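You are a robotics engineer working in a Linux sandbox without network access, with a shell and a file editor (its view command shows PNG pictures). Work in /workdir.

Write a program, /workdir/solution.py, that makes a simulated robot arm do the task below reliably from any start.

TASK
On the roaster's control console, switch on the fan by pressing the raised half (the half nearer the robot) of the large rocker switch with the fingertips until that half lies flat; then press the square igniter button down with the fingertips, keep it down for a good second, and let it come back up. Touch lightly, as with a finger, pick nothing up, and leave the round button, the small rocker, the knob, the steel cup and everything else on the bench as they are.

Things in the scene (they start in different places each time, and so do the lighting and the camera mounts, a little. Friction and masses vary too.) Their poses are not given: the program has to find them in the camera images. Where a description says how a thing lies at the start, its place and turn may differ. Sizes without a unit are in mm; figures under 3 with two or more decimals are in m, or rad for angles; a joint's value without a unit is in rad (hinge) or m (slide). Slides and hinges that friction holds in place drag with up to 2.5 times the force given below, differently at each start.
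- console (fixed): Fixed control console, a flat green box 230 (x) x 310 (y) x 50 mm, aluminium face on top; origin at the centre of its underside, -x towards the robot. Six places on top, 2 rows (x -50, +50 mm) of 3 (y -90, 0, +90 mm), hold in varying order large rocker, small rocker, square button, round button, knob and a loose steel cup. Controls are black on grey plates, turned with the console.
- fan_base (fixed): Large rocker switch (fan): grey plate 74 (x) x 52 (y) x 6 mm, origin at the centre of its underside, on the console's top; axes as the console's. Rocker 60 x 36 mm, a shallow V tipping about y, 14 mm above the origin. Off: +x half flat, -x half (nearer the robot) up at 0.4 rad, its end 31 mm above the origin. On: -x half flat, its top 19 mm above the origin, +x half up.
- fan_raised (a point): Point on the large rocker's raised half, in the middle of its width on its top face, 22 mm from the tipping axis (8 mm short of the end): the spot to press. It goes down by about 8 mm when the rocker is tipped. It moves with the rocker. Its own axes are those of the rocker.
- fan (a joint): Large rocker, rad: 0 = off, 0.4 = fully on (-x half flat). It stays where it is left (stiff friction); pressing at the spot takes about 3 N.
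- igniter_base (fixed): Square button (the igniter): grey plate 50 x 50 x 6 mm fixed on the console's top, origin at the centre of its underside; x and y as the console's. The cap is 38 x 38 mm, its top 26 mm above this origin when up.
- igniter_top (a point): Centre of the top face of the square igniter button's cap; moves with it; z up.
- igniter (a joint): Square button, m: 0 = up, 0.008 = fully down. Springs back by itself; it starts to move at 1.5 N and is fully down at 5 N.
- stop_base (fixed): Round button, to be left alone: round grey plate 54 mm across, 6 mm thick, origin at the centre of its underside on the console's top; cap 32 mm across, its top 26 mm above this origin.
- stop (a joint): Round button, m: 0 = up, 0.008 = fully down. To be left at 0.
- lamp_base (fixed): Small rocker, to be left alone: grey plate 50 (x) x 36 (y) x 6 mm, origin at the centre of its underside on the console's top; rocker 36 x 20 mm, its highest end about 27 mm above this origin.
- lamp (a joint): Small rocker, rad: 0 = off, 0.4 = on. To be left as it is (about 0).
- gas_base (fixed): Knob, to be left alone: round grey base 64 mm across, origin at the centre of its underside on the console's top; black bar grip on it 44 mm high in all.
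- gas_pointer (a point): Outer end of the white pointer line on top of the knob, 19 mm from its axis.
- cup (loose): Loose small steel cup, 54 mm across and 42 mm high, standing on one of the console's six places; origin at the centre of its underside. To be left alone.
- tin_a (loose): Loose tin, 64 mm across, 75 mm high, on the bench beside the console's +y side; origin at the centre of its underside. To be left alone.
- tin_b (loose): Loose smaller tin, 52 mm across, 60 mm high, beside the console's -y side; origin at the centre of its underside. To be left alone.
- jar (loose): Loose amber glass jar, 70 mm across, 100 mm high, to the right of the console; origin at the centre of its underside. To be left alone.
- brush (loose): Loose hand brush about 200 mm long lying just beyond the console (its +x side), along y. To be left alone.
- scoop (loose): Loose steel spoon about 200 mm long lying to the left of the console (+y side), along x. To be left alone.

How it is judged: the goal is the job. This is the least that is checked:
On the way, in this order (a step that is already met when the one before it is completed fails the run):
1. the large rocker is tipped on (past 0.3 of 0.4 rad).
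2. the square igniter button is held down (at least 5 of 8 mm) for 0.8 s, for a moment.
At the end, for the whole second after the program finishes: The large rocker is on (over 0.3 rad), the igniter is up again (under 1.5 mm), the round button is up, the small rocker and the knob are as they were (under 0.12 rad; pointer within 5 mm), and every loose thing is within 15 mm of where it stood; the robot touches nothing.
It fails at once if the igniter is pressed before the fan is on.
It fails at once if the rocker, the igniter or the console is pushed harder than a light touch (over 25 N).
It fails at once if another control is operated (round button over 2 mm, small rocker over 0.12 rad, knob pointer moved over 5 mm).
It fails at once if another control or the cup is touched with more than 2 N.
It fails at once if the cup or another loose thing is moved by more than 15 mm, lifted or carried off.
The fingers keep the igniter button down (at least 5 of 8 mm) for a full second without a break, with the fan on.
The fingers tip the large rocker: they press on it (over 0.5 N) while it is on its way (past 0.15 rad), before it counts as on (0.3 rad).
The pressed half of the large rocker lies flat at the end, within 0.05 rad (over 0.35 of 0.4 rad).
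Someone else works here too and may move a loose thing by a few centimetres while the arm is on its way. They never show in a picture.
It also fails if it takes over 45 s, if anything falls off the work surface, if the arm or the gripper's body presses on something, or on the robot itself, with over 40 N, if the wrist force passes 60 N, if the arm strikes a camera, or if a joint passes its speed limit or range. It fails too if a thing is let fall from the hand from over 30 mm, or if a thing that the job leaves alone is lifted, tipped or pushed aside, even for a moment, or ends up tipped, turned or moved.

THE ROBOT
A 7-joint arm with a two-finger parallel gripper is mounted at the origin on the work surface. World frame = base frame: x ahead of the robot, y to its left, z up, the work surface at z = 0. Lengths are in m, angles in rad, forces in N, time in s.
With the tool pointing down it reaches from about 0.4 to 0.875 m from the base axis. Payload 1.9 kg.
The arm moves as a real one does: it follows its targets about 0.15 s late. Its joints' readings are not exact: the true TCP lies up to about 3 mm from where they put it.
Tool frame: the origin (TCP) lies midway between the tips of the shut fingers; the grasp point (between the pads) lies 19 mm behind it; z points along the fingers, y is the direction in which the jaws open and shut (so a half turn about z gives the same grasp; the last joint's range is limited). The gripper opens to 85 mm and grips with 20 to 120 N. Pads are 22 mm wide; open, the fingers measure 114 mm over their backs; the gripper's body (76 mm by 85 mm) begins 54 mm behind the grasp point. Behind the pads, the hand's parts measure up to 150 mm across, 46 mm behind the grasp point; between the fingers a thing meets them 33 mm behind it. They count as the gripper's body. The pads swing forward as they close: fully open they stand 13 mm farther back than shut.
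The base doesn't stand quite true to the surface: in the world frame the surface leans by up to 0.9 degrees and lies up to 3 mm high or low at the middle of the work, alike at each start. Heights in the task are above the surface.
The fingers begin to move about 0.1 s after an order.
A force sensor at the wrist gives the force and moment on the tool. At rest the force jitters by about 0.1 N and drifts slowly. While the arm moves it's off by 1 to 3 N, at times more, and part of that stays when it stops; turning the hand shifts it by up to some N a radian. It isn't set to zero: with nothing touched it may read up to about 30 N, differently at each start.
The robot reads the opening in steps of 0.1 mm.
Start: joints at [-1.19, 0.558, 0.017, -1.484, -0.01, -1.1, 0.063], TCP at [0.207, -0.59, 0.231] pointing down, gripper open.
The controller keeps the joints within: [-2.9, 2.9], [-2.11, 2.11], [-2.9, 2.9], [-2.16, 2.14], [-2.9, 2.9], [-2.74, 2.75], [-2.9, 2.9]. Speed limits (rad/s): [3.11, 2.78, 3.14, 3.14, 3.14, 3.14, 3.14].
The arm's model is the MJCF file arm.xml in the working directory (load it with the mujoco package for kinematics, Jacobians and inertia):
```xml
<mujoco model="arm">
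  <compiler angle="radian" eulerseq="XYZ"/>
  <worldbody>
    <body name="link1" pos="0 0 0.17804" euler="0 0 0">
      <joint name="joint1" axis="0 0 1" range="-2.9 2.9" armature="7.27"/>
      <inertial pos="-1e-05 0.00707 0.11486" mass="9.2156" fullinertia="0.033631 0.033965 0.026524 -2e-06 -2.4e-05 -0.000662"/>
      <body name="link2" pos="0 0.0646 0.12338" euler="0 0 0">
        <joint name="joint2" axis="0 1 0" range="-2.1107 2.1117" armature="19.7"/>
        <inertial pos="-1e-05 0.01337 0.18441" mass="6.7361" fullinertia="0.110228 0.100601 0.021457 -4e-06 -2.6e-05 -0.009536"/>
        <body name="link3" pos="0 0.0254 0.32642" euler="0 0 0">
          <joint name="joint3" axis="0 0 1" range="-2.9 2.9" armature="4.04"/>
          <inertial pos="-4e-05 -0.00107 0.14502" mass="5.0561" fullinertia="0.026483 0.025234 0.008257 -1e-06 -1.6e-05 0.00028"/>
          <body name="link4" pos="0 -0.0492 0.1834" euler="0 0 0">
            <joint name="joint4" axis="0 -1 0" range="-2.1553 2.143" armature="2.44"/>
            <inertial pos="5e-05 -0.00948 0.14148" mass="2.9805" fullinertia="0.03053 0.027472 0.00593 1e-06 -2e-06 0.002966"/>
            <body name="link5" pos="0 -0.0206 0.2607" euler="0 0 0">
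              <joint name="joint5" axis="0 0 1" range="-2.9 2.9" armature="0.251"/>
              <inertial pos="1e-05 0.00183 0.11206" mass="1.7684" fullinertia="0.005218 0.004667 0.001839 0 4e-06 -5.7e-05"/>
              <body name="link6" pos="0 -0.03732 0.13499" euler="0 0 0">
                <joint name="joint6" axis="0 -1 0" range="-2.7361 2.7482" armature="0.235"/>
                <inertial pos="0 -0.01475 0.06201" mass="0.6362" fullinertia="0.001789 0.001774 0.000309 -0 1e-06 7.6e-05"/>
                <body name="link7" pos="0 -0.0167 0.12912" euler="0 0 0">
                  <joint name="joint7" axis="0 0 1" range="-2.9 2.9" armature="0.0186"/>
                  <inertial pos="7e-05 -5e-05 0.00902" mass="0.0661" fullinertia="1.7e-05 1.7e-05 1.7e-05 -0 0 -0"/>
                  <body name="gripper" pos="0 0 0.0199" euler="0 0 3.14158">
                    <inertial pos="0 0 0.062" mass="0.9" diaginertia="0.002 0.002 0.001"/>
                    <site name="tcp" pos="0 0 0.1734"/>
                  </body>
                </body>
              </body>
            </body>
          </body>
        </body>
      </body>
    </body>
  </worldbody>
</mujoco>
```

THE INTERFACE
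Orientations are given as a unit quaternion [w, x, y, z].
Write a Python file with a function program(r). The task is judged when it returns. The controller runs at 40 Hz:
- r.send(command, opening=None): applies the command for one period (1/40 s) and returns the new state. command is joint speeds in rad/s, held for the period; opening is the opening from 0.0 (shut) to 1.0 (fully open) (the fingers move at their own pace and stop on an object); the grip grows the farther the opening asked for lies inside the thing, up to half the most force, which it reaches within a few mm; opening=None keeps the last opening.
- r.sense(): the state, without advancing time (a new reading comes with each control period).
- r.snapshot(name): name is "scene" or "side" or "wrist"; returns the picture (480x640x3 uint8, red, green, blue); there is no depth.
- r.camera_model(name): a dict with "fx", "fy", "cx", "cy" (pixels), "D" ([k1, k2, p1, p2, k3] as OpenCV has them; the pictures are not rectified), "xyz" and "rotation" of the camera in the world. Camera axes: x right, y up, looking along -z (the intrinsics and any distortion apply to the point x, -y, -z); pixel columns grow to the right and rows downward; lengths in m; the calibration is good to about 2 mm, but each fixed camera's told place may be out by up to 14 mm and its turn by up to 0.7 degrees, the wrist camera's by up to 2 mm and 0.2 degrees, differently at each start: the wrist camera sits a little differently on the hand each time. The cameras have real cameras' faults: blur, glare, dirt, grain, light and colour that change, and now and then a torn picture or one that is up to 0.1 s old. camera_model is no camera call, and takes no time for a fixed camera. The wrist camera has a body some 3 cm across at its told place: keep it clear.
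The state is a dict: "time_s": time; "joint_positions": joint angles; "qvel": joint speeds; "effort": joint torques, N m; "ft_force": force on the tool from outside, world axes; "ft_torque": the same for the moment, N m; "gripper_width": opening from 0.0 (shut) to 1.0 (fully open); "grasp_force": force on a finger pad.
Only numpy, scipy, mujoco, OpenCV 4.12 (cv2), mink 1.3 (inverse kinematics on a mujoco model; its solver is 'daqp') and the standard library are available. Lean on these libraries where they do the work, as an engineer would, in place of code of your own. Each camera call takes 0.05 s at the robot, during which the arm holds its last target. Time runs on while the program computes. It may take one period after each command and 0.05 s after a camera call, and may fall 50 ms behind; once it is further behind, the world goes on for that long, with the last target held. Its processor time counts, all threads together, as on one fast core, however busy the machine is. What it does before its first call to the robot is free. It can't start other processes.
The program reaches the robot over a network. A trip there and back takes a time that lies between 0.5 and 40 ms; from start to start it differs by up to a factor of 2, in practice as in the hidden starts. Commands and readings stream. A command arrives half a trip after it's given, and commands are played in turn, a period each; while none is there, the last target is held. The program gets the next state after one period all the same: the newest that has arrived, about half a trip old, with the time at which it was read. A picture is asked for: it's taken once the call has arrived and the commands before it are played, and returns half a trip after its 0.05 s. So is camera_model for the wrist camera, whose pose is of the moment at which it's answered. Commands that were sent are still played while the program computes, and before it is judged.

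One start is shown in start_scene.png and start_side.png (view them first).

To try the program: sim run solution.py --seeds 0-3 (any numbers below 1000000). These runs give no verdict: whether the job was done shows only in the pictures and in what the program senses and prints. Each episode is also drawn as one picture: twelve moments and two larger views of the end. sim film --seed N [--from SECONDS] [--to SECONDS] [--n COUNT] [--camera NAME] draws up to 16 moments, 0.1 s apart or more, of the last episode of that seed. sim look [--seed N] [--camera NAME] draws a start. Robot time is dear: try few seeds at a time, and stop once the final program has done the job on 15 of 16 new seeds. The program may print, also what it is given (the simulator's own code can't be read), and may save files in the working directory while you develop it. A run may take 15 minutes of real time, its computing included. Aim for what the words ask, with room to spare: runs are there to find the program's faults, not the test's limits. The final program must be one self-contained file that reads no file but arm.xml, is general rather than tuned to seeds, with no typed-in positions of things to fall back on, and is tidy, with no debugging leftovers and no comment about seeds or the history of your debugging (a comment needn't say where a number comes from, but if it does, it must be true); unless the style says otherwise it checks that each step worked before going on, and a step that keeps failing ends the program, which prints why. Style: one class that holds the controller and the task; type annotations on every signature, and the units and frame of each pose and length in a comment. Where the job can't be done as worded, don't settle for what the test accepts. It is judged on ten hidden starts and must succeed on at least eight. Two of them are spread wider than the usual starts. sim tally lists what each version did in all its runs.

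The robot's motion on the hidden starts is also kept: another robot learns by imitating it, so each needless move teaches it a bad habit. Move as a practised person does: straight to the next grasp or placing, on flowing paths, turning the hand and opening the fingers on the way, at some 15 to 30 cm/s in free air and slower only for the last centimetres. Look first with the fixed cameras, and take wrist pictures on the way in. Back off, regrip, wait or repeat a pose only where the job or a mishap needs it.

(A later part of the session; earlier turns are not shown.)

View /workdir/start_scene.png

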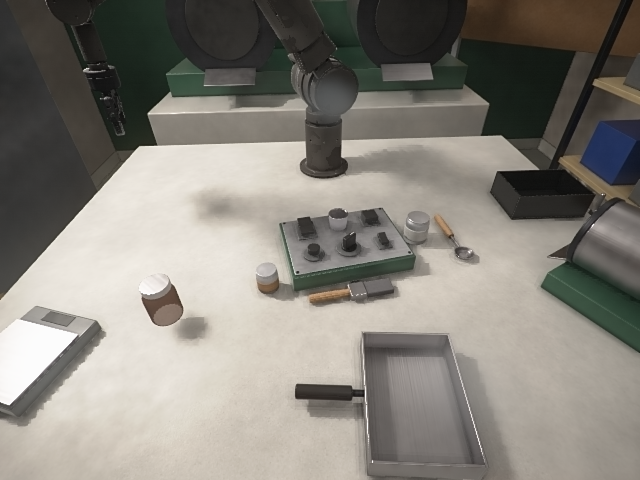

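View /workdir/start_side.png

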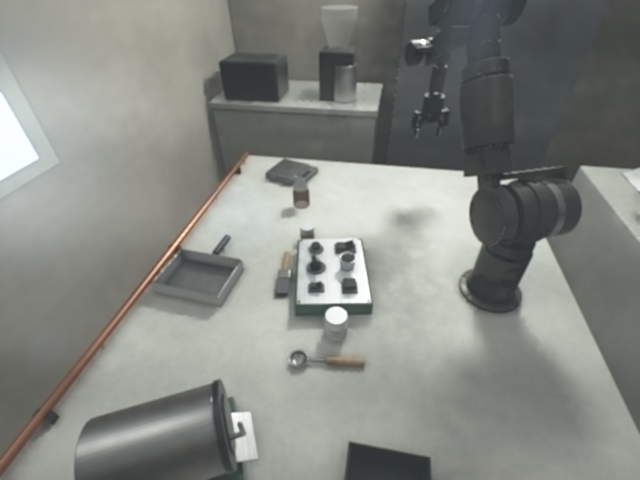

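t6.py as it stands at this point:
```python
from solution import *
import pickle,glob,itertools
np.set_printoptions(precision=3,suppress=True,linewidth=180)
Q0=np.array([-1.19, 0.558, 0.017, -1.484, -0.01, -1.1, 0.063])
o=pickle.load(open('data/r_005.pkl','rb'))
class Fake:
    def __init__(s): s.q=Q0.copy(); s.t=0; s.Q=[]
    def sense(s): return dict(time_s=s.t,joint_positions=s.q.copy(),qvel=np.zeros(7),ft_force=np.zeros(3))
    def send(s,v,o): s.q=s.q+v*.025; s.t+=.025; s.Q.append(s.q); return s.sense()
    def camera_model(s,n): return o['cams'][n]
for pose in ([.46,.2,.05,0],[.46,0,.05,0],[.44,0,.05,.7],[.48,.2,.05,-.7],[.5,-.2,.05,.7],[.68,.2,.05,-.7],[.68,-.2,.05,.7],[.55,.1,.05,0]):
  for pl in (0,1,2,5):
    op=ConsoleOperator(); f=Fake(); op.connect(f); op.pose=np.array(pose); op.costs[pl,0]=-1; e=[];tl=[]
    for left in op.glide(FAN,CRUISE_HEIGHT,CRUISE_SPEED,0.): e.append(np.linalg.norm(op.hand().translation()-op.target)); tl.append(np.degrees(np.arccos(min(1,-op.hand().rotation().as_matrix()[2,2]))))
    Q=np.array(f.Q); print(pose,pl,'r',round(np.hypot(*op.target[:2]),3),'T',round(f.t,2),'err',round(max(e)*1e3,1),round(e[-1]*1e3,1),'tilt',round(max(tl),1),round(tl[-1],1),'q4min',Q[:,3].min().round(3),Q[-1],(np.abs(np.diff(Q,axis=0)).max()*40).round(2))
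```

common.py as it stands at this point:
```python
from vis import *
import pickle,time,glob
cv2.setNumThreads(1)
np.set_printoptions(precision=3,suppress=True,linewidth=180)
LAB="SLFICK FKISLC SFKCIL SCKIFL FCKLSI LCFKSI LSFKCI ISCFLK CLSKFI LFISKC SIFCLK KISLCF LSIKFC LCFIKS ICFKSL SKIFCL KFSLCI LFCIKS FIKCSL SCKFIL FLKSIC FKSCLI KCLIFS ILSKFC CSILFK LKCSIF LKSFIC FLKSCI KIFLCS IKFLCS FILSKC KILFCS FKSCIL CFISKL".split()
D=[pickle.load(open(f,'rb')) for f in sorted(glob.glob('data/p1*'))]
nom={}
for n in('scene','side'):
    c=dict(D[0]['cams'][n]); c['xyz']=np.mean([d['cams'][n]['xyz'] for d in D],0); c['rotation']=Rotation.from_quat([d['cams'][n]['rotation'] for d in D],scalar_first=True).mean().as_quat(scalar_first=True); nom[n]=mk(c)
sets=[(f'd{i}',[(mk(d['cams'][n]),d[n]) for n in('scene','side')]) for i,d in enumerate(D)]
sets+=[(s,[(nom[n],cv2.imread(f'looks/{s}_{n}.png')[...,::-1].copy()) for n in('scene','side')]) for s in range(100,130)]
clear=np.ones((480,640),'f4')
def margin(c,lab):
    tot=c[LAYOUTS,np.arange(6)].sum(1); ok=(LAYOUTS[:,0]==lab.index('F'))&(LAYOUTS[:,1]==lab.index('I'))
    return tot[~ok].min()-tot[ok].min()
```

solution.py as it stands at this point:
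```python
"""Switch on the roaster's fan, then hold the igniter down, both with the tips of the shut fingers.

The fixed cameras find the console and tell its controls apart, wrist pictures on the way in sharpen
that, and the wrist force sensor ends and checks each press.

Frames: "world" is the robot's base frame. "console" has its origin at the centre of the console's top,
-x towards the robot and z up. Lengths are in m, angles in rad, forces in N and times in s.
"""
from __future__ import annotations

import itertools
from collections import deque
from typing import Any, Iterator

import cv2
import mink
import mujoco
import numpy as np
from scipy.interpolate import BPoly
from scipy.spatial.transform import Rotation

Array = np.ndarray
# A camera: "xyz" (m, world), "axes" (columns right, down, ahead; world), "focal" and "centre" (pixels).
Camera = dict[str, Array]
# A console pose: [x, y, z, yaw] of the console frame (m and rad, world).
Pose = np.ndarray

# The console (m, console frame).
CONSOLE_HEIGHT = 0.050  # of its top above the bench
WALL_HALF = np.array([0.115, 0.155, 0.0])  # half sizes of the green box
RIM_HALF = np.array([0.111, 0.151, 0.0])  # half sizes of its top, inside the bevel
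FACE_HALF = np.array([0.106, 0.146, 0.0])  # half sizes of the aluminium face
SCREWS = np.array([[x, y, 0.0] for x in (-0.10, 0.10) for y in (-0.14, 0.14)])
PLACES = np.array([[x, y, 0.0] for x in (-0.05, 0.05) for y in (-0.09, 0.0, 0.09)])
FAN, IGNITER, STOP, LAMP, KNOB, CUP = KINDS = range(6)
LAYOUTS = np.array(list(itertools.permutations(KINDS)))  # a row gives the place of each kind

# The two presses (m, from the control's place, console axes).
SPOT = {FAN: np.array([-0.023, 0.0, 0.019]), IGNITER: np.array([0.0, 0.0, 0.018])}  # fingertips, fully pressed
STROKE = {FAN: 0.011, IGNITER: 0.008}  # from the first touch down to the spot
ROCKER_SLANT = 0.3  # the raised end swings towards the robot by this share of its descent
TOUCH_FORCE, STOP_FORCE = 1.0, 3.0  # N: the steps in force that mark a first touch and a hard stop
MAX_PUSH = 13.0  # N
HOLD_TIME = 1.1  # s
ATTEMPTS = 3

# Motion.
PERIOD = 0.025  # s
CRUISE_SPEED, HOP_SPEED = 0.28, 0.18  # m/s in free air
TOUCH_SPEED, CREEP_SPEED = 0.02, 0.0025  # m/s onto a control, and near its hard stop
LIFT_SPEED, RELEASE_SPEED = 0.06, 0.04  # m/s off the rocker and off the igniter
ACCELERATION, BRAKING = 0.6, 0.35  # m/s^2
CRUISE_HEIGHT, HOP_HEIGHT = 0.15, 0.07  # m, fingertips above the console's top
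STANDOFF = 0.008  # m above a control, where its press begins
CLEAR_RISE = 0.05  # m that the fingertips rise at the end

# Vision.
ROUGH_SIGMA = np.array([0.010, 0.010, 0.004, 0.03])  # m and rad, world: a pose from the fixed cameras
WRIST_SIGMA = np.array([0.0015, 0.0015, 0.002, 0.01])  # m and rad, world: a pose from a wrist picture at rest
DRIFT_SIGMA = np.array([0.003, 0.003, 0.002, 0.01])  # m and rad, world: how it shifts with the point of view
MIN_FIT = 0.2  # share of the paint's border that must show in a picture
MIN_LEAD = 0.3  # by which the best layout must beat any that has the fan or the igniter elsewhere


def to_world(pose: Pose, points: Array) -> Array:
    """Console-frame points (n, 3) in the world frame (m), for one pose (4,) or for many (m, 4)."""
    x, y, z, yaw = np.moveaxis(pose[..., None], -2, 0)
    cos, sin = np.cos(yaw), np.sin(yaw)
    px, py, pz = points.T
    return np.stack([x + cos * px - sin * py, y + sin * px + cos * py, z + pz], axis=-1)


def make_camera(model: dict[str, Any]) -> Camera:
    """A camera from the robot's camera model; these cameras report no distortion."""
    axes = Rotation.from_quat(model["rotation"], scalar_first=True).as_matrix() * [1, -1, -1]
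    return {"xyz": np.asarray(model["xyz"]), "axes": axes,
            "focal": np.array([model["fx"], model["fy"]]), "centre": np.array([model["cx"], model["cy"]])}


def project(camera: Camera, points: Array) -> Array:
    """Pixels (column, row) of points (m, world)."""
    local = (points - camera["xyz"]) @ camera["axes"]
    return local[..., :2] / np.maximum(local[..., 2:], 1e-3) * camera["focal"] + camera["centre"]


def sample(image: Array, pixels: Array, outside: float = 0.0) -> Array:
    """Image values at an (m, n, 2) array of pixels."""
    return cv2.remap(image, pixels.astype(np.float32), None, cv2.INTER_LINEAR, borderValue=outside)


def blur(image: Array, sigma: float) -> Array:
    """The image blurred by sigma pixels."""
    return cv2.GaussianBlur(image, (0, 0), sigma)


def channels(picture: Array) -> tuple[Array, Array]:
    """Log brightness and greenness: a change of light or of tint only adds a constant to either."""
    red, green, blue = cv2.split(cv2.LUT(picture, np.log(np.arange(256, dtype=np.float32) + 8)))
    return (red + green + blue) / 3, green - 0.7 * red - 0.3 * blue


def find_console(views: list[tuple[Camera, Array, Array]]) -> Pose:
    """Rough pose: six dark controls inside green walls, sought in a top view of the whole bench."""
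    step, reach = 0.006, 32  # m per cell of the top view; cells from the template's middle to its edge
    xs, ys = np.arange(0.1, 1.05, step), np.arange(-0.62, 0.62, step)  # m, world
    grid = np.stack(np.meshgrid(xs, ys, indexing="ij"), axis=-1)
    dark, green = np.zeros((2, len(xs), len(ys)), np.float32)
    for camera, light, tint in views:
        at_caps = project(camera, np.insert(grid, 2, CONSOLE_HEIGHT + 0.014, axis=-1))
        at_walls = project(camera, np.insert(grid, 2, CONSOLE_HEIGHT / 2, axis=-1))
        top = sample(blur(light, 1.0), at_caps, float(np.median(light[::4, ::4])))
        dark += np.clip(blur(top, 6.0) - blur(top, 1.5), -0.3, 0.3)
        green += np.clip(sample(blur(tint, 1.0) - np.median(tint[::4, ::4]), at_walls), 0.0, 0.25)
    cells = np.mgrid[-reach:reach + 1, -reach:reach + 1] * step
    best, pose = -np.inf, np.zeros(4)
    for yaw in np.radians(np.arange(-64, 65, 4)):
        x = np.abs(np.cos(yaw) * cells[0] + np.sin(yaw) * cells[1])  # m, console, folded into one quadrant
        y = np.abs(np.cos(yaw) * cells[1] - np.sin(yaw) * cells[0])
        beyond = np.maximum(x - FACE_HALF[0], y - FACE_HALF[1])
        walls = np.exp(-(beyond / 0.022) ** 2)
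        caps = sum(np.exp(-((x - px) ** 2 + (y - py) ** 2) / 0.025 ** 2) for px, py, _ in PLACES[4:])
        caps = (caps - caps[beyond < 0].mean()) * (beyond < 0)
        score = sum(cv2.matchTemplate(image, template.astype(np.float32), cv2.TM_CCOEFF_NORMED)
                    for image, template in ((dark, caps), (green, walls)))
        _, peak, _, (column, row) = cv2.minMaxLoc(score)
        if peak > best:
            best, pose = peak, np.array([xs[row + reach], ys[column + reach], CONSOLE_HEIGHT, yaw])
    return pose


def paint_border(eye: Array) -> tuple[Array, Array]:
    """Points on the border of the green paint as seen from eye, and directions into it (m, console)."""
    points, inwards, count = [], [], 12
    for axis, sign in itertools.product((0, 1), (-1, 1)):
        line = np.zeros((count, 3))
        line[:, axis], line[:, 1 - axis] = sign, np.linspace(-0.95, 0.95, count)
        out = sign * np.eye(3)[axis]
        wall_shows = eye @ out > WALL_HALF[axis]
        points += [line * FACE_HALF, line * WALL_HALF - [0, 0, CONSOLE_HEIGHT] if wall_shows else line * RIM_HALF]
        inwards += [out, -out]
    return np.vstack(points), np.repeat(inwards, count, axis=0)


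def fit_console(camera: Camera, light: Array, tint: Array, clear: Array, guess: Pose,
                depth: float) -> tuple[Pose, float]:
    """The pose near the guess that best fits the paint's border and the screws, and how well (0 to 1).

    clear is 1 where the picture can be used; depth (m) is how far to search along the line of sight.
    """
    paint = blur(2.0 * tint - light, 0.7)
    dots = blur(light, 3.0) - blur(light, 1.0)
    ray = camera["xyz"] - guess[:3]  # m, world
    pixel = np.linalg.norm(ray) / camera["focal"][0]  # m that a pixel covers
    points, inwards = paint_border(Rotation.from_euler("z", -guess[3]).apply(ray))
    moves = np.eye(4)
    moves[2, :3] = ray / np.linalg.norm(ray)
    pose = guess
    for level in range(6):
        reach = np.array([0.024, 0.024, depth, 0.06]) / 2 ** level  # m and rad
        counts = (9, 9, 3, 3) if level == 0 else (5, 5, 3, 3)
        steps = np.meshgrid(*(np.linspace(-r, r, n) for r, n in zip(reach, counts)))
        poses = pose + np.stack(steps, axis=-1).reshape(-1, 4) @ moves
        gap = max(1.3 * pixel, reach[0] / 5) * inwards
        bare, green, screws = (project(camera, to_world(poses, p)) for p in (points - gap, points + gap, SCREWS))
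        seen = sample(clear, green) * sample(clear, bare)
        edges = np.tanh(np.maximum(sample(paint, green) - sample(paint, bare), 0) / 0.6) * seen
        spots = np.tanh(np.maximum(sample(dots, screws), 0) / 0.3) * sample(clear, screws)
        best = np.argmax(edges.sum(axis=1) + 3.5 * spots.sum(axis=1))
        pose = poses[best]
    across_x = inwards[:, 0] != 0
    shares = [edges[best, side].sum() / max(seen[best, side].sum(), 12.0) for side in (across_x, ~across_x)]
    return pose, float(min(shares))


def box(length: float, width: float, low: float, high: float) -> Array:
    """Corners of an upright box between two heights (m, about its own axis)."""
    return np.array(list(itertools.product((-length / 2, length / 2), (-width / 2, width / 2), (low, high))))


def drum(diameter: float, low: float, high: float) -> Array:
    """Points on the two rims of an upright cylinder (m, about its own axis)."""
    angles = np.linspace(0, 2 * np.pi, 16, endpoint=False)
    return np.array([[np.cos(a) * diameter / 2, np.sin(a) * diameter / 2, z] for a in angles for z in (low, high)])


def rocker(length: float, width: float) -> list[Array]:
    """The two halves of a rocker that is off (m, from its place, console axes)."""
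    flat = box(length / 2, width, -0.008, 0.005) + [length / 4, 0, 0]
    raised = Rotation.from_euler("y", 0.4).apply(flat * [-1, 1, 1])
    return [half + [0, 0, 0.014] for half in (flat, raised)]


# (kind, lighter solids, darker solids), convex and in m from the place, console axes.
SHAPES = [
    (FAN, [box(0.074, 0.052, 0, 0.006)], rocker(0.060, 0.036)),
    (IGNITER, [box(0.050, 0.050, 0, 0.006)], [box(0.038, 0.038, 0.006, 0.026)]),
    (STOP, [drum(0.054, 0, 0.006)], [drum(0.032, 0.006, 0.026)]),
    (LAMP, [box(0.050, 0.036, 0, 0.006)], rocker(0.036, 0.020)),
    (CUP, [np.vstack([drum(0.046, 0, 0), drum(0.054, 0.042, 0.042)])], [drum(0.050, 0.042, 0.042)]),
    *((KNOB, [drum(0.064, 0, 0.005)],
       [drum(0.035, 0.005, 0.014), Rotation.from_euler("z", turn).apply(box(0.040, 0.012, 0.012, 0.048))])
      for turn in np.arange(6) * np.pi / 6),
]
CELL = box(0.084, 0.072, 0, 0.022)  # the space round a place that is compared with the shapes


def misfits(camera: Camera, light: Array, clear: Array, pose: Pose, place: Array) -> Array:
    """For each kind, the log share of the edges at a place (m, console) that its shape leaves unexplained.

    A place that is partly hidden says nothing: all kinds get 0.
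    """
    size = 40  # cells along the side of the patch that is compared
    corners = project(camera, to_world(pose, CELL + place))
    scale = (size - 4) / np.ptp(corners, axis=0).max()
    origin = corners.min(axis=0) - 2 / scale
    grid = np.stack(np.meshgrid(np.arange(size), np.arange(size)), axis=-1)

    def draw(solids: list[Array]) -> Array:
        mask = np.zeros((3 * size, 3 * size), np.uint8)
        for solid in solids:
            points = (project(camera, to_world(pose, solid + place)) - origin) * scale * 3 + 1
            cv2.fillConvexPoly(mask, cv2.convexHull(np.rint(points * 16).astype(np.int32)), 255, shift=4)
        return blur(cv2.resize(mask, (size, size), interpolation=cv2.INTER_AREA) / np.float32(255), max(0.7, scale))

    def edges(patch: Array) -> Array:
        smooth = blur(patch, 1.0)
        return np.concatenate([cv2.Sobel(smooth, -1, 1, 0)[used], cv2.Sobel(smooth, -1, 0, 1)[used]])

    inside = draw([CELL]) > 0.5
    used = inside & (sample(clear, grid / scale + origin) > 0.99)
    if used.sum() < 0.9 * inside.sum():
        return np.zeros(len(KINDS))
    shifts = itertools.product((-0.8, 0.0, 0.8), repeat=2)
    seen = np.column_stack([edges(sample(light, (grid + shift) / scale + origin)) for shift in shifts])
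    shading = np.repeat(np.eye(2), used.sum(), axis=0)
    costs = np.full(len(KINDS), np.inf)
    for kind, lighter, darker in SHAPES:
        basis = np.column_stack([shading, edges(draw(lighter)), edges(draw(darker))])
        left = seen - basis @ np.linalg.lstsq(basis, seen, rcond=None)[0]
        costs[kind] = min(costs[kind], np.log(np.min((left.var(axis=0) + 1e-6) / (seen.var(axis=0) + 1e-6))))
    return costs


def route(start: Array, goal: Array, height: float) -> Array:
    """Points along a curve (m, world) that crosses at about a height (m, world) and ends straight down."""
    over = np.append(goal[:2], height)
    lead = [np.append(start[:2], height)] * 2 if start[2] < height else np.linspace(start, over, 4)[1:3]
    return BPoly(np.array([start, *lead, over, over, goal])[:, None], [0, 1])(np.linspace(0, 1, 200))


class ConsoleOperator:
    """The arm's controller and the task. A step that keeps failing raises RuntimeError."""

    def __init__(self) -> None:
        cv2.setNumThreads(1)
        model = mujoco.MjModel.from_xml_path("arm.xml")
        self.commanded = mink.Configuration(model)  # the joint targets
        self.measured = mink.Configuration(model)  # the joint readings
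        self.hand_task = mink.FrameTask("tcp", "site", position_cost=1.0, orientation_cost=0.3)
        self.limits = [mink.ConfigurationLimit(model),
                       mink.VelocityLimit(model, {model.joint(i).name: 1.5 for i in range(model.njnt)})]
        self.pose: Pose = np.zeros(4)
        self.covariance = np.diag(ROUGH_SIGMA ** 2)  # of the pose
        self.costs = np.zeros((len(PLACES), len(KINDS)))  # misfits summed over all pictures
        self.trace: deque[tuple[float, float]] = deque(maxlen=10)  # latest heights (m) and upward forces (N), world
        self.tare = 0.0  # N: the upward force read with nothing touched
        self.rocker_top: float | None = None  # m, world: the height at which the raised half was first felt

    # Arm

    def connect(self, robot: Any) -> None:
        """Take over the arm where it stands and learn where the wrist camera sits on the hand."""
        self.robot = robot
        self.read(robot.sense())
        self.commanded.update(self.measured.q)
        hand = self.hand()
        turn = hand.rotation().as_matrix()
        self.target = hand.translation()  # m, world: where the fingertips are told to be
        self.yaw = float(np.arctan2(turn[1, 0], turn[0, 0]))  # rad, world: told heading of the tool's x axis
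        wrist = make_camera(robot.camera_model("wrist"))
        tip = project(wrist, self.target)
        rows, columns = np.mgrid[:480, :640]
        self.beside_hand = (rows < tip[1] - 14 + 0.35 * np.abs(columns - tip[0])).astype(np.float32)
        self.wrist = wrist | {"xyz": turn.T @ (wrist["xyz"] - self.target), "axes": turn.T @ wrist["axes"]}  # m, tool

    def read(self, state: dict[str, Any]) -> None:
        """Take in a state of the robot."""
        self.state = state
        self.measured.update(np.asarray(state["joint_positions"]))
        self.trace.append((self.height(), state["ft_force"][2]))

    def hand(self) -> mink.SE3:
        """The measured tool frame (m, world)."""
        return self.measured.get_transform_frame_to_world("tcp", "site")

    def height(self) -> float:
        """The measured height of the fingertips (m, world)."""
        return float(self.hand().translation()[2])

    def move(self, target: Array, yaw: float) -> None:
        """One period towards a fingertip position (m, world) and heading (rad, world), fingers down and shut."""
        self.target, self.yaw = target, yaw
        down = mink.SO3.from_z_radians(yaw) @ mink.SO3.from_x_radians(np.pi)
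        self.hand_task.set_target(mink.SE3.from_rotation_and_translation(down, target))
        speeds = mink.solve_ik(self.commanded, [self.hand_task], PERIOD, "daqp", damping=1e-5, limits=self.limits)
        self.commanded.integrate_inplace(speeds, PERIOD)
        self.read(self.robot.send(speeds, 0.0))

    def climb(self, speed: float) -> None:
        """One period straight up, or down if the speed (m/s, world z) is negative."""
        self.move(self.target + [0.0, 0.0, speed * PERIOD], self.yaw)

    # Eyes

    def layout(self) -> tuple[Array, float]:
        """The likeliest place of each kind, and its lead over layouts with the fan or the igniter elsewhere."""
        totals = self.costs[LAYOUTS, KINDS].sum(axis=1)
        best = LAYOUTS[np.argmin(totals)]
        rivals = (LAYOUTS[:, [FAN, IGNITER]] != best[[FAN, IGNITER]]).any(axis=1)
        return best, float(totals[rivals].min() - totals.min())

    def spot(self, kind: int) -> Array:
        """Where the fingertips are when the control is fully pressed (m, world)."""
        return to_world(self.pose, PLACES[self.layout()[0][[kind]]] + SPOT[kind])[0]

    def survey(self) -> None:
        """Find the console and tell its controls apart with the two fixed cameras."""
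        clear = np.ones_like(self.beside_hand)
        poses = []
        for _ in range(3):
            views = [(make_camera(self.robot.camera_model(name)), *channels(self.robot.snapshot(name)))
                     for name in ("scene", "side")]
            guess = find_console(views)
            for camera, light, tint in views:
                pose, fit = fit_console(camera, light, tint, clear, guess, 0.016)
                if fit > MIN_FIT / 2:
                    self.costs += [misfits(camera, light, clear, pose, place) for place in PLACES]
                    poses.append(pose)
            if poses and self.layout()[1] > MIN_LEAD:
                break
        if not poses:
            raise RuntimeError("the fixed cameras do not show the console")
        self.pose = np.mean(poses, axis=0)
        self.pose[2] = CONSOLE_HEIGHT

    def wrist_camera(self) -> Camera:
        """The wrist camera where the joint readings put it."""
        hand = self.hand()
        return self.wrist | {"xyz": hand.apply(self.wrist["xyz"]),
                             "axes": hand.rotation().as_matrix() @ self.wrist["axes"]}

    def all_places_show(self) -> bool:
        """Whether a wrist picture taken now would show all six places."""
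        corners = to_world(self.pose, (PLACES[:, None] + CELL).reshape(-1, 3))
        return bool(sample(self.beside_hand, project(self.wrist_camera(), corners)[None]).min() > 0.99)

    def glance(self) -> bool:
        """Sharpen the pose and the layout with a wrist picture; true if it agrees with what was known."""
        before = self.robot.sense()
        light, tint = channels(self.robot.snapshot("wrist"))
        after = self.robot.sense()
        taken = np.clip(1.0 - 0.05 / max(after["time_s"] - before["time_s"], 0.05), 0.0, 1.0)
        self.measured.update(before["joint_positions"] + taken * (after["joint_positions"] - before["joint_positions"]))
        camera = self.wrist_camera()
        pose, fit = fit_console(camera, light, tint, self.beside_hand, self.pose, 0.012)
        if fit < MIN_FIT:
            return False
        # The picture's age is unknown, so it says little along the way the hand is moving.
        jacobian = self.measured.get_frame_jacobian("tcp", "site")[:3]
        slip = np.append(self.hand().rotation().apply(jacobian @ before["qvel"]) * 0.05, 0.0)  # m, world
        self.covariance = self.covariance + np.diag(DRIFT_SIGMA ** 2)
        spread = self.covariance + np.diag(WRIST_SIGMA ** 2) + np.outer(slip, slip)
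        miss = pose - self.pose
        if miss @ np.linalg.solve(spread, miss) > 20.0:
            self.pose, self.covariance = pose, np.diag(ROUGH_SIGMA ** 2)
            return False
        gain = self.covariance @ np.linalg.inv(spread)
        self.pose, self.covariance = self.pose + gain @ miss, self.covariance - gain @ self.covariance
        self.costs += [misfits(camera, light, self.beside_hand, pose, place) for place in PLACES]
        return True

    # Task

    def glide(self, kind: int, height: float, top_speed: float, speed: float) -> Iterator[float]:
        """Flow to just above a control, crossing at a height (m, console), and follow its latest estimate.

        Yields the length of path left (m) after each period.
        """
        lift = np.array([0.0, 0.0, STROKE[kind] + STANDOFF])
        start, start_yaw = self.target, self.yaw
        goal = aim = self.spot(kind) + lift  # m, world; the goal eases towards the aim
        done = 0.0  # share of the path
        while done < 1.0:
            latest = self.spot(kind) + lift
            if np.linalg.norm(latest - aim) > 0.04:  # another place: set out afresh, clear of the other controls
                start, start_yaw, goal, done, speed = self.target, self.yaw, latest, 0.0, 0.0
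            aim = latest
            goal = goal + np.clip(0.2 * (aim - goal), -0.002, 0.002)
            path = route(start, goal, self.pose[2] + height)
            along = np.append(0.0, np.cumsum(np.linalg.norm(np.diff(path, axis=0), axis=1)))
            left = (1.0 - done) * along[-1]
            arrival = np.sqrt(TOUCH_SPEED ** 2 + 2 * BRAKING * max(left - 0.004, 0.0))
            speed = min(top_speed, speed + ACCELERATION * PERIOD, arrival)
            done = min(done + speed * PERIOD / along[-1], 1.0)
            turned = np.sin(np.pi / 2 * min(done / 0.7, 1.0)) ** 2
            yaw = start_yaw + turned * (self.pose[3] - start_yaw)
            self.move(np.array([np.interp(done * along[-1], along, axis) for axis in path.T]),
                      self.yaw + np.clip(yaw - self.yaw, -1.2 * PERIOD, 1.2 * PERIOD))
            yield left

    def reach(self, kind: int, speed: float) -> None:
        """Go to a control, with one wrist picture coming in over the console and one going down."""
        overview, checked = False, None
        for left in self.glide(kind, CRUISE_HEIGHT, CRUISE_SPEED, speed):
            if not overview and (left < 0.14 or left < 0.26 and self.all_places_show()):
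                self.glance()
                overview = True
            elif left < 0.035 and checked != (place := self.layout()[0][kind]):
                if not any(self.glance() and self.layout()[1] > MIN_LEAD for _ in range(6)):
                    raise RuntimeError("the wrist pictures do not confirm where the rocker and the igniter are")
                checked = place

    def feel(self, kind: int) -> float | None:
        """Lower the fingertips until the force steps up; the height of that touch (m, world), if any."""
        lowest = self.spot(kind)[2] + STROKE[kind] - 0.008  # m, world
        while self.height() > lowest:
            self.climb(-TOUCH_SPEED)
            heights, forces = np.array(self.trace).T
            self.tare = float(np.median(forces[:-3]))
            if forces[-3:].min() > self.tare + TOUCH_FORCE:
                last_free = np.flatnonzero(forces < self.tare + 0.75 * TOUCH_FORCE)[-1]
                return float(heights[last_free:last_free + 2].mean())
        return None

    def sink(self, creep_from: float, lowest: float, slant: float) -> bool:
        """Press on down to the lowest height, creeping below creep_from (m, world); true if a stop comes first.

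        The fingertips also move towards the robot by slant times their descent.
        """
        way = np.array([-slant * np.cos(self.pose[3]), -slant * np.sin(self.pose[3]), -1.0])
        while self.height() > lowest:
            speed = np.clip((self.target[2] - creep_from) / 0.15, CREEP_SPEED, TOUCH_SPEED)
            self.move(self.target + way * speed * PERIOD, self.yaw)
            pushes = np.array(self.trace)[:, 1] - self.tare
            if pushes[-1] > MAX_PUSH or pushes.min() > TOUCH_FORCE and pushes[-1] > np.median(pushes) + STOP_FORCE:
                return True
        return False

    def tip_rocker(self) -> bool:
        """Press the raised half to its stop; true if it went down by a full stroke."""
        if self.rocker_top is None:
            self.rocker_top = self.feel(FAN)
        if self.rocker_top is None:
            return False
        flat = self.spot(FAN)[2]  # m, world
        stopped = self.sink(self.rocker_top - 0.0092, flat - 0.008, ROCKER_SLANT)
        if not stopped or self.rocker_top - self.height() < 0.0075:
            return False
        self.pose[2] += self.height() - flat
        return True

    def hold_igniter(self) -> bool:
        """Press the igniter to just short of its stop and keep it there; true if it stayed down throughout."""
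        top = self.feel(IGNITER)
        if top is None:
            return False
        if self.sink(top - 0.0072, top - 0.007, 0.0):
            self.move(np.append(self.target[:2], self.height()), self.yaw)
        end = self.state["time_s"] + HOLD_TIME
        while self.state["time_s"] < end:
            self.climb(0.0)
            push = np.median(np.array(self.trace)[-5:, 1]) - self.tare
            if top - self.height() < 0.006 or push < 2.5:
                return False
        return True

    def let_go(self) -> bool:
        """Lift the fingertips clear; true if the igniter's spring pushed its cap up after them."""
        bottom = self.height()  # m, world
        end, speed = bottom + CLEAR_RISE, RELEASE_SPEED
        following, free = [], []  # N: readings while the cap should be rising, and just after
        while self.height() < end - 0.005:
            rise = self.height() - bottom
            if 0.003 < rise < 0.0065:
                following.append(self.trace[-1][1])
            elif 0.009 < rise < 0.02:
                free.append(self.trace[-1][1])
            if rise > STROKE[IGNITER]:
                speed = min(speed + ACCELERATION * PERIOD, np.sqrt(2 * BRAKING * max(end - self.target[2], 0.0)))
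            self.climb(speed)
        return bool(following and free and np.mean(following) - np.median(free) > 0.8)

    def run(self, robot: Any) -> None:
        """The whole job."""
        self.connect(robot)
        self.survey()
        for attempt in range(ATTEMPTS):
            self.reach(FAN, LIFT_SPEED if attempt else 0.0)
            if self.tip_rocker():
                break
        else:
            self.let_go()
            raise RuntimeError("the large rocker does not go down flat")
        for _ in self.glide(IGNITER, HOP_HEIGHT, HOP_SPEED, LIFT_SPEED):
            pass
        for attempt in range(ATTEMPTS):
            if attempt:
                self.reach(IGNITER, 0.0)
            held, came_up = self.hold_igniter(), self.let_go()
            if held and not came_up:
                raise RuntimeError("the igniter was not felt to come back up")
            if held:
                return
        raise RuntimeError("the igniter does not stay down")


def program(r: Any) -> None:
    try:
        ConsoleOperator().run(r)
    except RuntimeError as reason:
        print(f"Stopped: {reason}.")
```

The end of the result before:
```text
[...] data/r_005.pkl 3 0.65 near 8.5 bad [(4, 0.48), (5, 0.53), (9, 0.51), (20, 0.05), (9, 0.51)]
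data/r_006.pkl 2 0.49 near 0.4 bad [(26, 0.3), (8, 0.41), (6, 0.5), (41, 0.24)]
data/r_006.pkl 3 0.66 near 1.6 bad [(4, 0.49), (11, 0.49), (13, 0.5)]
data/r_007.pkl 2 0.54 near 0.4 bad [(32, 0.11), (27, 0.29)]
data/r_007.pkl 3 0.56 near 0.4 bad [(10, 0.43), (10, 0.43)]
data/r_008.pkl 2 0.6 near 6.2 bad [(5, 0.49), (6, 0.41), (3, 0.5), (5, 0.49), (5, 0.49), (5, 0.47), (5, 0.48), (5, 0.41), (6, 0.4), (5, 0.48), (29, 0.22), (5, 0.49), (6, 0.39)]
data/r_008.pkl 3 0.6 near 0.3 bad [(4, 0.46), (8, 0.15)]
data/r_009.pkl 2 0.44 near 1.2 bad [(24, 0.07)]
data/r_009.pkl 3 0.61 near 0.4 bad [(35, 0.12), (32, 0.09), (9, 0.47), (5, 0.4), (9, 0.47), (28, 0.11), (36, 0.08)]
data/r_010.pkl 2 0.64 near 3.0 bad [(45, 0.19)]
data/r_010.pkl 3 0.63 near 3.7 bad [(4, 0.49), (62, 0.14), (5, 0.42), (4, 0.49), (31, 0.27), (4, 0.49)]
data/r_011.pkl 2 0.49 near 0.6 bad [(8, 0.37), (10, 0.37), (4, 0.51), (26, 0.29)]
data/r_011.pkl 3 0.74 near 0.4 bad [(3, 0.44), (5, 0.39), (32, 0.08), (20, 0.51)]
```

```bash
cd /workdir; cat > t8.py <<'E'
from solution import *
import pickle,glob,time,sys
from multiprocessing import Pool
cv2.setNumThreads(1)
def fit(camera, light, tint, clear, guess, depth,P):
    paint0 = blur(2.0 * tint - light, 0.7)
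    dots0 = blur(light, 3.0) - blur(light, 1.0)
    ray = camera["xyz"] - guess[:3]
    pixel = np.linalg.norm(ray) / camera["focal"][0]
    points, inwards = paint_border(Rotation.from_euler("z", -guess[3]).apply(ray))
    moves = np.eye(4); moves[2, :3] = ray / np.linalg.norm(ray)
    if P['axis']: moves[2,:3]=ray/np.linalg.norm(ray)
    pose = guess
    for level,(sc,counts) in enumerate(P['lv']):
        reach = np.array([0.024, 0.024, depth, P['yaw']]) * sc
        steps = np.meshgrid(*(np.linspace(-r, r, n) for r, n in zip(reach, counts)))
        poses = pose + np.stack(steps, axis=-1).reshape(-1, 4) @ moves
        k=2*int(P['dil']*reach[0]/pixel+.5)+1; K=np.ones((k,k),'u1')
        paint=cv2.dilate(paint0,K); low=cv2.erode(paint0,K) if P['er'] else paint0; dots=cv2.dilate(dots0,K)
        gap = max(1.3 * pixel, reach[0] *P['gap']) * inwards
        bare, green, screws = (project(camera, to_world(poses, p)) for p in (points - gap, points + P['gg']*gap+(1-P['gg'])*1.3*pixel*inwards, SCREWS))
        seen = sample(clear, green) * sample(clear, bare)
        edges = np.tanh(np.maximum(sample(paint, green) - sample(low, bare), 0) / 0.6) * seen
        spots = np.tanh(np.maximum(sample(dots, screws), 0) / 0.3) * sample(clear, screws)
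        best = np.argmax(edges.sum(axis=1) + P['sw'] * spots.sum(axis=1))
        pose = poses[best]
    across_x = inwards[:, 0] != 0
    return pose, float(min(edges[best, side].sum() / max(seen[best, side].sum(), 12.0) for side in (across_x, ~across_x)))
op=ConsoleOperator(); S=[]
for f in sorted(glob.glob('data/r_*'))[1:]:
    o=pickle.load(open(f,'rb')); op.wrist=o['wrist']
    for k,(n,p,b,a,g) in enumerate(o['pics']):
        if n!='wrist': continue
        op.measured.update(b['joint_positions']); cam=op.wrist_camera(); L,T=channels(p); rng=np.random.default_rng(1)
        ref=max((fit_console(cam,L,T,o['clear'],o['log'][-1][3]+rng.normal(size=4)*.003,.012) for _ in range(4)),key=lambda x:x[1])[0]; S.append((cam,L,T,o['clear'],ref))
A,B=(9,9,3,3),(5,5,3,3); C=(3,3,3,3)
base=dict(axis=0,lv=[(1,A)]+[(.5**k,B) for k in range(1,6)],yaw=.06,dil=0,er=0,gap=.2,gg=1,sw=3.5)
def ev(ch):
    P={**base,**ch[1]}; rng=np.random.default_rng(0); r=[]; t=time.process_time()
    for cam,L,T,cl,ref in S:
        for i in range(20):
            a=.02 if i<12 else .036
            ps,q=fit(cam,L,T,cl,ref+rng.uniform(-1,1,4)*[a,a,.012,.04],.012,P); r.append((np.linalg.norm((ps-ref)[:2])*1e3,q,a))
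    r=np.array(r); n=r[r[:,2]<.03]; w=r[r[:,2]>.03]
    return f"{ch[0]:30s} ms {(time.process_time()-t)/len(r)*1e3:.0f} near >3mm {np.mean(n[:,0]>3):.3f} max {n[:,0].max():.1f} far >3 {np.mean(w[:,0]>3):.3f} accepted>6mm {np.mean((r[:,0]>6)&(r[:,1]>.3)):.3f}"
slow=[(1,A),(.6,B),(.4,B)]+[(s,B) for s in(.25,.15,.08,.04)]
V=[('base',{}),('dil',dict(dil=.12,gg=0,gap=.3)),('dil2',dict(dil=.2,gg=0,gap=.35)),('dil gg',dict(dil=.12)),('slow',dict(lv=slow)),('slow dil',dict(lv=slow,dil=.12,gg=0,gap=.3)),('slow dil2',dict(lv=slow,dil=.2,gg=0,gap=.35)),('slow dil sw',dict(lv=slow,dil=.2,gg=0,gap=.35,sw=7)),('yaw',dict(yaw=.035)),('yaw dil',dict(yaw=.035,dil=.15,gg=0,gap=.3)),('gg0',dict(gg=0,gap=.3)),('slow dil yaw',dict(yaw=.035,lv=slow,dil=.15,gg=0,gap=.3))]
with Pool(4) as p: print(*p.map(ev,V),sep='\n')
E
OMP_NUM_THREADS=1 python t8.py
```

```text
base                           ms 25 near >3mm 0.071 max 6.0 far >3 0.188 accepted>6mm 0.039
dil                            ms 28 near >3mm 0.060 max 5.9 far >3 0.116 accepted>6mm 0.018
dil2                           ms 28 near >3mm 0.071 max 4.1 far >3 0.098 accepted>6mm 0.011
dil gg                         ms 27 near >3mm 0.060 max 5.9 far >3 0.134 accepted>6mm 0.025
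slow                           ms 28 near >3mm 0.071 max 6.0 far >3 0.152 accepted>6mm 0.018
slow dil                       ms 30 near >3mm 0.054 max 5.6 far >3 0.089 accepted>6mm 0.014
slow dil2                      ms 30 near >3mm 0.071 max 4.2 far >3 0.125 accepted>6mm 0.011
slow dil sw                    ms 30 near >3mm 0.071 max 6.2 far >3 0.098 accepted>6mm 0.025
yaw                            ms 26 near >3mm 0.083 max 13.6 far >3 0.188 accepted>6mm 0.036
yaw dil                        ms 28 near >3mm 0.071 max 4.1 far >3 0.116 accepted>6mm 0.018
gg0                            ms 26 near >3mm 0.065 max 9.0 far >3 0.205 accepted>6mm 0.029
slow dil yaw                   ms 31 near >3mm 0.071 max 4.0 far >3 0.098 accepted>6mm 0.014
```

```bash
cd /workdir; python - <<'E'
s=open('solution.py').read()
def rep(a,b):
    global s
    assert s.count(a)==1,(a,s.count(a)); s=s.replace(a,b)
rep('''        gap = max(1.3 * pixel, reach[0] / 5) * inwards
        bare, green, screws = (project(camera, to_world(poses, p)) for p in (points - gap, points + gap, SCREWS))
''','''        # Thin lines and dots are widened so that they cannot fall between the poses that are tried.
        width = np.ones((2 * round(0.2 * reach[0] / pixel) + 1,) * 2, np.uint8)
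        probes = (points - max(1.3 * pixel, 0.35 * reach[0]) * inwards, points + 1.3 * pixel * inwards, SCREWS)
        bare, green, screws = (project(camera, to_world(poses, probe)) for probe in probes)
''')
rep("sample(paint, green) -","sample(cv2.dilate(paint, width), green) -")
rep("sample(dots, screws)","sample(cv2.dilate(dots, width), screws)")
rep('''    lead = [np.append(start[:2], height)] * 2 if start[2] < height else np.linspace(start, over, 4)[1:3]
''','''    if start[2] < height:
        lead = np.tile(np.append(start[:2], height), (2, 1))
    else:
        lead = np.linspace(start, over, 4)[1:3]
        lead[:, :2] *= np.maximum(1.0, BASE_BERTH / np.linalg.norm(lead[:, :2], axis=1, keepdims=True))
''')
rep('''    """Points along a curve (m, world) that crosses at about a height (m, world) and ends straight down."""''','''    """Points along a curve (m, world) that crosses at about a height (m, world) and ends straight down.

    From below that height it starts straight up; from above, it bows round the robot's base if it must.
    """''')
rep("STANDOFF = 0.008","BASE_BERTH = 0.56  # m from the base axis, to which a long path's control points are pushed out\nSTANDOFF = 0.007")
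rep('''orientation_cost=0.3)
        self.limits = [mink.ConfigurationLimit(model),''','''orientation_cost=0.1)
        self.elbow_task = mink.PostureTask(model, cost=0.003 * np.eye(model.nv)[2], gain=0.2)  # elbow upright
        self.elbow_task.set_target(np.zeros(model.nq))
        self.limits = [mink.ConfigurationLimit(model, gain=0.3, min_distance_from_limits=0.02),''')
rep('''[self.hand_task], PERIOD, "daqp", damping=1e-5, limits=self.limits)''','''[self.hand_task, self.elbow_task], PERIOD, "daqp",
                               damping=1e-5, limits=self.limits)''')
rep("MIN_FIT = 0.2  # share of the paint's border that must show in a picture","MIN_FIXED_FIT, MIN_WRIST_FIT = 0.1, 0.25  # share of the paint's border that must show in a picture")
rep("fit > MIN_FIT / 2","fit > MIN_FIXED_FIT"); rep("fit < MIN_FIT","fit < MIN_WRIST_FIT")
rep("MIN_LEAD = 0.3  # by which the best layout must beat any that has the fan or the igniter elsewhere","MIN_LEAD, CLEAR_LEAD = 0.3, 1.0  # leads of the likeliest layout: enough to press, and beyond doubt")
rep('''        self.costs += [misfits(camera, light, self.beside_hand, pose, place) for place in PLACES]
        return True
''','''        self.unread.extend((camera, light, pose, index) for index in range(len(PLACES)))
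        return True

    def study(self) -> None:
        """Judge one place of a wrist picture, which is little enough work to do within a period."""
        if self.unread:
            camera, light, pose, index = self.unread.popleft()
            self.costs[index] += misfits(camera, light, self.beside_hand, pose, PLACES[index])

    def confirm(self) -> None:
        """Take a wrist picture, or more while the pose or the layout is in doubt."""
        for _ in range(2 * ATTEMPTS):
            agrees = self.glance()
            while self.unread and self.layout()[1] < CLEAR_LEAD:
                self.study()
            if agrees and self.layout()[1] > MIN_LEAD:
                return
        raise RuntimeError("the wrist pictures do not confirm where the rocker and the igniter are")
''')
a=s.index("    def reach("); b=s.index("    def feel(")
s=s[:a]+'''    def reach(self, kind: int, speed: float) -> None:
        """Set out at a speed (m/s) for a control, with one wrist picture coming in and one going down."""
        overview, confirmed = False, None
        for left in self.glide(kind, CRUISE_HEIGHT, CRUISE_SPEED, speed):
            self.study()
            place = self.layout()[0][kind]
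            if not overview and (left < 0.14 or (left < 0.26 and self.all_places_show())):
                self.glance()
                overview = True
            elif left < 0.035 and place != confirmed:
                self.confirm()
                confirmed = place

'''+s[b:]
rep('''        self.trace: deque''','''        self.unread: deque[tuple[Camera, Array, Pose, int]] = deque()  # wrist pictures' places yet to be judged
        self.trace: deque''')
rep("if forces[-3:].min() > self.tare + TOUCH_FORCE:","if forces[-3:].min() > self.tare + TOUCH_FORCE or forces[-1] > self.tare + STOP_FORCE:")
rep("pushes[-1] > MAX_PUSH or pushes.min() > TOUCH_FORCE and pushes[-1] > np.median(pushes) + STOP_FORCE:","pushes[-1] > MAX_PUSH or (pushes.min() > TOUCH_FORCE and pushes[-1] > np.median(pushes) + STOP_FORCE):")
rep("while self.height() < end - 0.005:","while self.target[2] < end - 0.001:")
open('solution.py','w').write(s)
E
python t6.py | cut -c1-170
cat > t9.py <<'E'
import common as c, solution as S, numpy as np
M=[]
for (name,views),lab in zip(c.sets,c.LAB):
    V=[(cam,*S.channels(p)) for cam,p in views]; C=0; qs=[]
    for v in V:
        g=S.find_console(V if isinstance(name,str) else [v]); p,q=S.fit_console(*v,c.clear,g,.016); qs.append(round(q,2))
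        if q>.1: C=C+np.array([S.misfits(v[0],v[1],c.clear,p,pl) for pl in S.PLACES])
    M.append((name,round(float(c.margin(C,lab)),2),qs))
print(sorted(M,key=lambda x:x[1]))
E
OMP_NUM_THREADS=1 python t9.py
```

```text
[0.46, 0.2, 0.05, 0] 0 r 0.402 T 3.67 err 0.1 0.0 tilt 0.0 0.0 q4min -2.135 [ 0.572  0.522 -0.28  -2.135  0.281 -0.519  0.082] 1.12
[0.46, 0.2, 0.05, 0] 1 r 0.436 T 4.0 err 0.1 0.0 tilt 0.0 0.0 q4min -2.135 [ 0.557  0.485 -0.003 -2.135  0.003 -0.521  0.552] 0.68
[0.46, 0.2, 0.05, 0] 2 r 0.484 T 4.32 err 0.1 0.0 tilt 0.0 0.0 q4min -2.04 [ 0.708  0.54   0.007 -2.014 -0.006 -0.588  0.719] 0.66
[0.46, 0.2, 0.05, 0] 5 r 0.567 T 4.37 err 0.1 0.0 tilt 0.0 0.0 q4min -1.95 [ 0.593  0.645  0.005 -1.784 -0.005 -0.713  0.601] 0.6
[0.46, 0, 0.05, 0] 0 r 0.397 T 2.95 err 0.2 0.0 tilt 0.0 0.0 q4min -2.135 [ 0.098  0.53  -0.322 -2.135  0.327 -0.522 -0.467] 1.36
[0.46, 0, 0.05, 0] 1 r 0.387 T 3.27 err 0.2 0.0 tilt 0.0 0.0 q4min -2.135 [ 0.391  0.551 -0.41  -2.135  0.424 -0.533 -0.334] 1.5
[0.46, 0, 0.05, 0] 2 r 0.397 T 3.6 err 0.1 0.0 tilt 0.0 0.0 q4min -2.135 [ 0.555  0.53  -0.322 -2.135  0.327 -0.522 -0.01 ] 1.23
[0.46, 0, 0.05, 0] 5 r 0.495 T 3.67 err 0.1 0.0 tilt 0.0 0.0 q4min -1.982 [ 0.247  0.554  0.006 -1.982 -0.005 -0.605  0.256] 0.62
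[0.44, 0, 0.05, 0.7] 0 r 0.457 T 2.92 err 0.1 0.0 tilt 0.0 0.0 q4min -2.085 [-0.191  0.507  0.012 -2.085 -0.011 -0.55  -0.871] 0.69
[0.44, 0, 0.05, 0.7] 1 r 0.387 T 3.1 err 0.3 0.0 tilt 0.2 0.0 q4min -2.135 [ 0.269  0.551 -0.41  -2.135  0.423 -0.533 -1.155] 1.5
[0.44, 0, 0.05, 0.7] 2 r 0.327 T 3.32 err 1.8 0.1 tilt 3.0 0.1 q4min -2.135 [ 0.833  0.97  -1.148 -2.135  1.193 -0.943 -1.745] 1.5
[0.44, 0, 0.05, 0.7] 5 r 0.412 T 3.6 err 0.1 0.0 tilt 0.0 0.0 q4min -2.135 [ 0.446  0.508 -0.201 -2.135  0.198 -0.516 -0.603] 0.92
[0.48, 0.2, 0.05, -0.7] 0 r 0.407 T 3.92 err 0.1 0.0 tilt 0.0 0.0 q4min -2.135 [ 0.717  0.514 -0.239 -2.135  0.238 -0.517  1.   ] 0.96
[0.48, 0.2, 0.05, -0.7] 1 r 0.491 T 4.2 err 0.1 0.0 tilt 0.0 0.0 q4min -1.999 [ 0.592  0.549  0.006 -1.994 -0.006 -0.599  1.302] 0.62
[0.48, 0.2, 0.05, -0.7] 2 r 0.576 T 4.45 err 0.1 0.0 tilt 0.0 0.0 q4min -1.954 [ 0.635  0.657  0.005 -1.756 -0.005 -0.728  1.343] 0.59
[0.48, 0.2, 0.05, -0.7] 5 r 0.613 T 4.3 err 0.1 0.0 tilt 0.0 0.0 q4min -1.888 [ 0.475  0.707  0.005 -1.648 -0.005 -0.786  1.182] 0.56
[0.5, -0.2, 0.05, 0.7] 0 r 0.593 T 2.47 err 0.1 0.0 tilt 0.0 0.0 q4min -1.718 [-0.525  0.675  0.031 -1.714 -0.028 -0.753 -1.18 ] 1.14
[0.5, -0.2, 0.05, 0.7] 1 r 0.508 T 2.52 err 0.1 0.0 tilt 0.0 0.0 q4min -1.955 [-0.46   0.566  0.027 -1.954 -0.025 -0.623 -1.118] 1.1
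[0.5, -0.2, 0.05, 0.7] 2 r 0.425 T 2.65 err 0.1 0.0 tilt 0.0 0.0 q4min -2.135 [-0.284  0.493 -0.089 -2.135  0.086 -0.517 -1.137] 1.13
[0.5, -0.2, 0.05, 0.7] 5 r 0.476 T 2.97 err 0.1 0.0 tilt 0.0 0.0 q4min -2.034 [-0.179  0.53   0.011 -2.034 -0.01  -0.578 -0.86 ] 0.69
[0.68, 0.2, 0.05, -0.7] 0 r 0.594 T 4.05 err 0.1 0.0 tilt 0.0 0.0 q4min -1.863 [ 0.359  0.681  0.005 -1.706 -0.004 -0.755  1.066] 0.55
[0.68, 0.2, 0.05, -0.7] 1 r 0.671 T 4.35 err 0.1 0.0 tilt 0.0 0.0 q4min -1.853 [ 0.424  0.792  0.005 -1.462 -0.005 -0.888  1.131] 0.54
[0.68, 0.2, 0.05, -0.7] 2 r 0.752 T 4.65 err 0.1 0.0 tilt 0.0 0.0 q4min -1.851 [ 0.476  0.927  0.006 -1.167 -0.006 -1.048  1.182] 0.6
[0.68, 0.2, 0.05, -0.7] 5 r 0.799 T 4.57 err 0.1 0.0 tilt 0.0 0.0 q4min -1.799 [ 0.36   1.022  0.007 -0.958 -0.006 -1.162  1.066] 0.74
[0.68, -0.2, 0.05, 0.7] 0 r 0.752 T 2.97 err 0.1 0.0 tilt 0.0 0.0 q4min -1.535 [-0.394  0.926  0.012 -1.169 -0.011 -1.047 -1.082] 0.88
[0.68, -0.2, 0.05, 0.7] 1 r 0.671 T 2.95 err 0.1 0.0 tilt 0.0 0.0 q4min -1.628 [-0.334  0.791  0.013 -1.464 -0.012 -0.887 -1.018] 0.82
[0.68, -0.2, 0.05, 0.7] 2 r 0.594 T 2.95 err 0.1 0.0 tilt 0.0 0.0 q4min -1.745 [-0.256  0.679  0.013 -1.708 -0.012 -0.755 -0.938] 0.73
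[0.68, -0.2, 0.05, 0.7] 5 r 0.653 T 3.3 err 0.1 0.0 tilt 0.0 0.0 q4min -1.731 [-0.129  0.764  0.009 -1.524 -0.008 -0.854 -0.817] 0.75
[0.55, 0.1, 0.05, 0] 0 r 0.477 T 3.4 err 0.1 0.0 tilt 0.0 0.0 q4min -2.03 [ 0.088  0.532  0.005 -2.03  -0.005 -0.579  0.097] 0.63
[0.55, 0.1, 0.05, 0] 1 r 0.487 T 3.7 err 0.1 0.0 tilt 0.0 0.0 q4min -2.003 [ 0.272  0.544  0.006 -2.003 -0.005 -0.594  0.281] 0.63
[0.55, 0.1, 0.05, 0] 2 r 0.513 T 4.02 err 0.1 0.0 tilt 0.0 0.0 q4min -1.944 [ 0.441  0.576  0.006 -1.933 -0.005 -0.632  0.45 ] 0.62
[0.55, 0.1, 0.05, 0] 5 r 0.607 T 4.1 err 0.1 0.0 tilt 0.0 0.0 q4min -1.866 [ 0.37   0.7    0.005 -1.664 -0.005 -0.778  0.378] 0.56
[(124, 0.62, [0.34, 0.03]), (107, 0.81, [0.41, 0.26]), ('d1', 0.98, [0.46, 0.29]), (118, 0.98, [0.37, 0.36]), (129, 1.0, [0.38, 0.25]), (127, 1.06, [0.34, 0.39]), (104, 1.07, [0.45, 0.19]), (103, 1.15, [0.37, 0.19]), (114, 1.21, [0.46, 0.19]), (110, 1.25, [0.39, 0.32]), (113, 1.31, [0.29, 0.26]), (123, 1.38, [0.29, 0.26]), (102, 1.39, [0.41, 0.2]), (106, 1.39, [0.47, 0.27]), (111, 1.42, [0.42, 0.32]), (116, 1.43, [0.39, 0.26]), ('d0', 1.44, [0.34, 0.29]), (101, 1.51, [0.4, 0.32]), (117, 1.52, [0.35, 0.32]), (125, 1.56, [0.39, 0.26]), (126, 1.58, [0.37, 0.28]), ('d3', 1.65, [0.36, 0.32]), (105, 1.67, [0.34, 0.24]), (121, 1.69, [0.42, 0.31]), (112, 1.8, [0.42, 0.28]), (122, 1.84, [0.35, 0.27]), (128, 1.88, [0.18, 0.29]), (119, 1.96, [0.31, 0.25]), (115, 2.08, [0.42, 0.25]), ('d2', 2.12, [0.43, 0.35]), (100, 2.21, [0.34, 0.31]), (120, 2.25, [0.42, 0.26]), (108, 2.39, [0.41, 0.34]), (109, 2.42, [0.35, 0.3])]
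```

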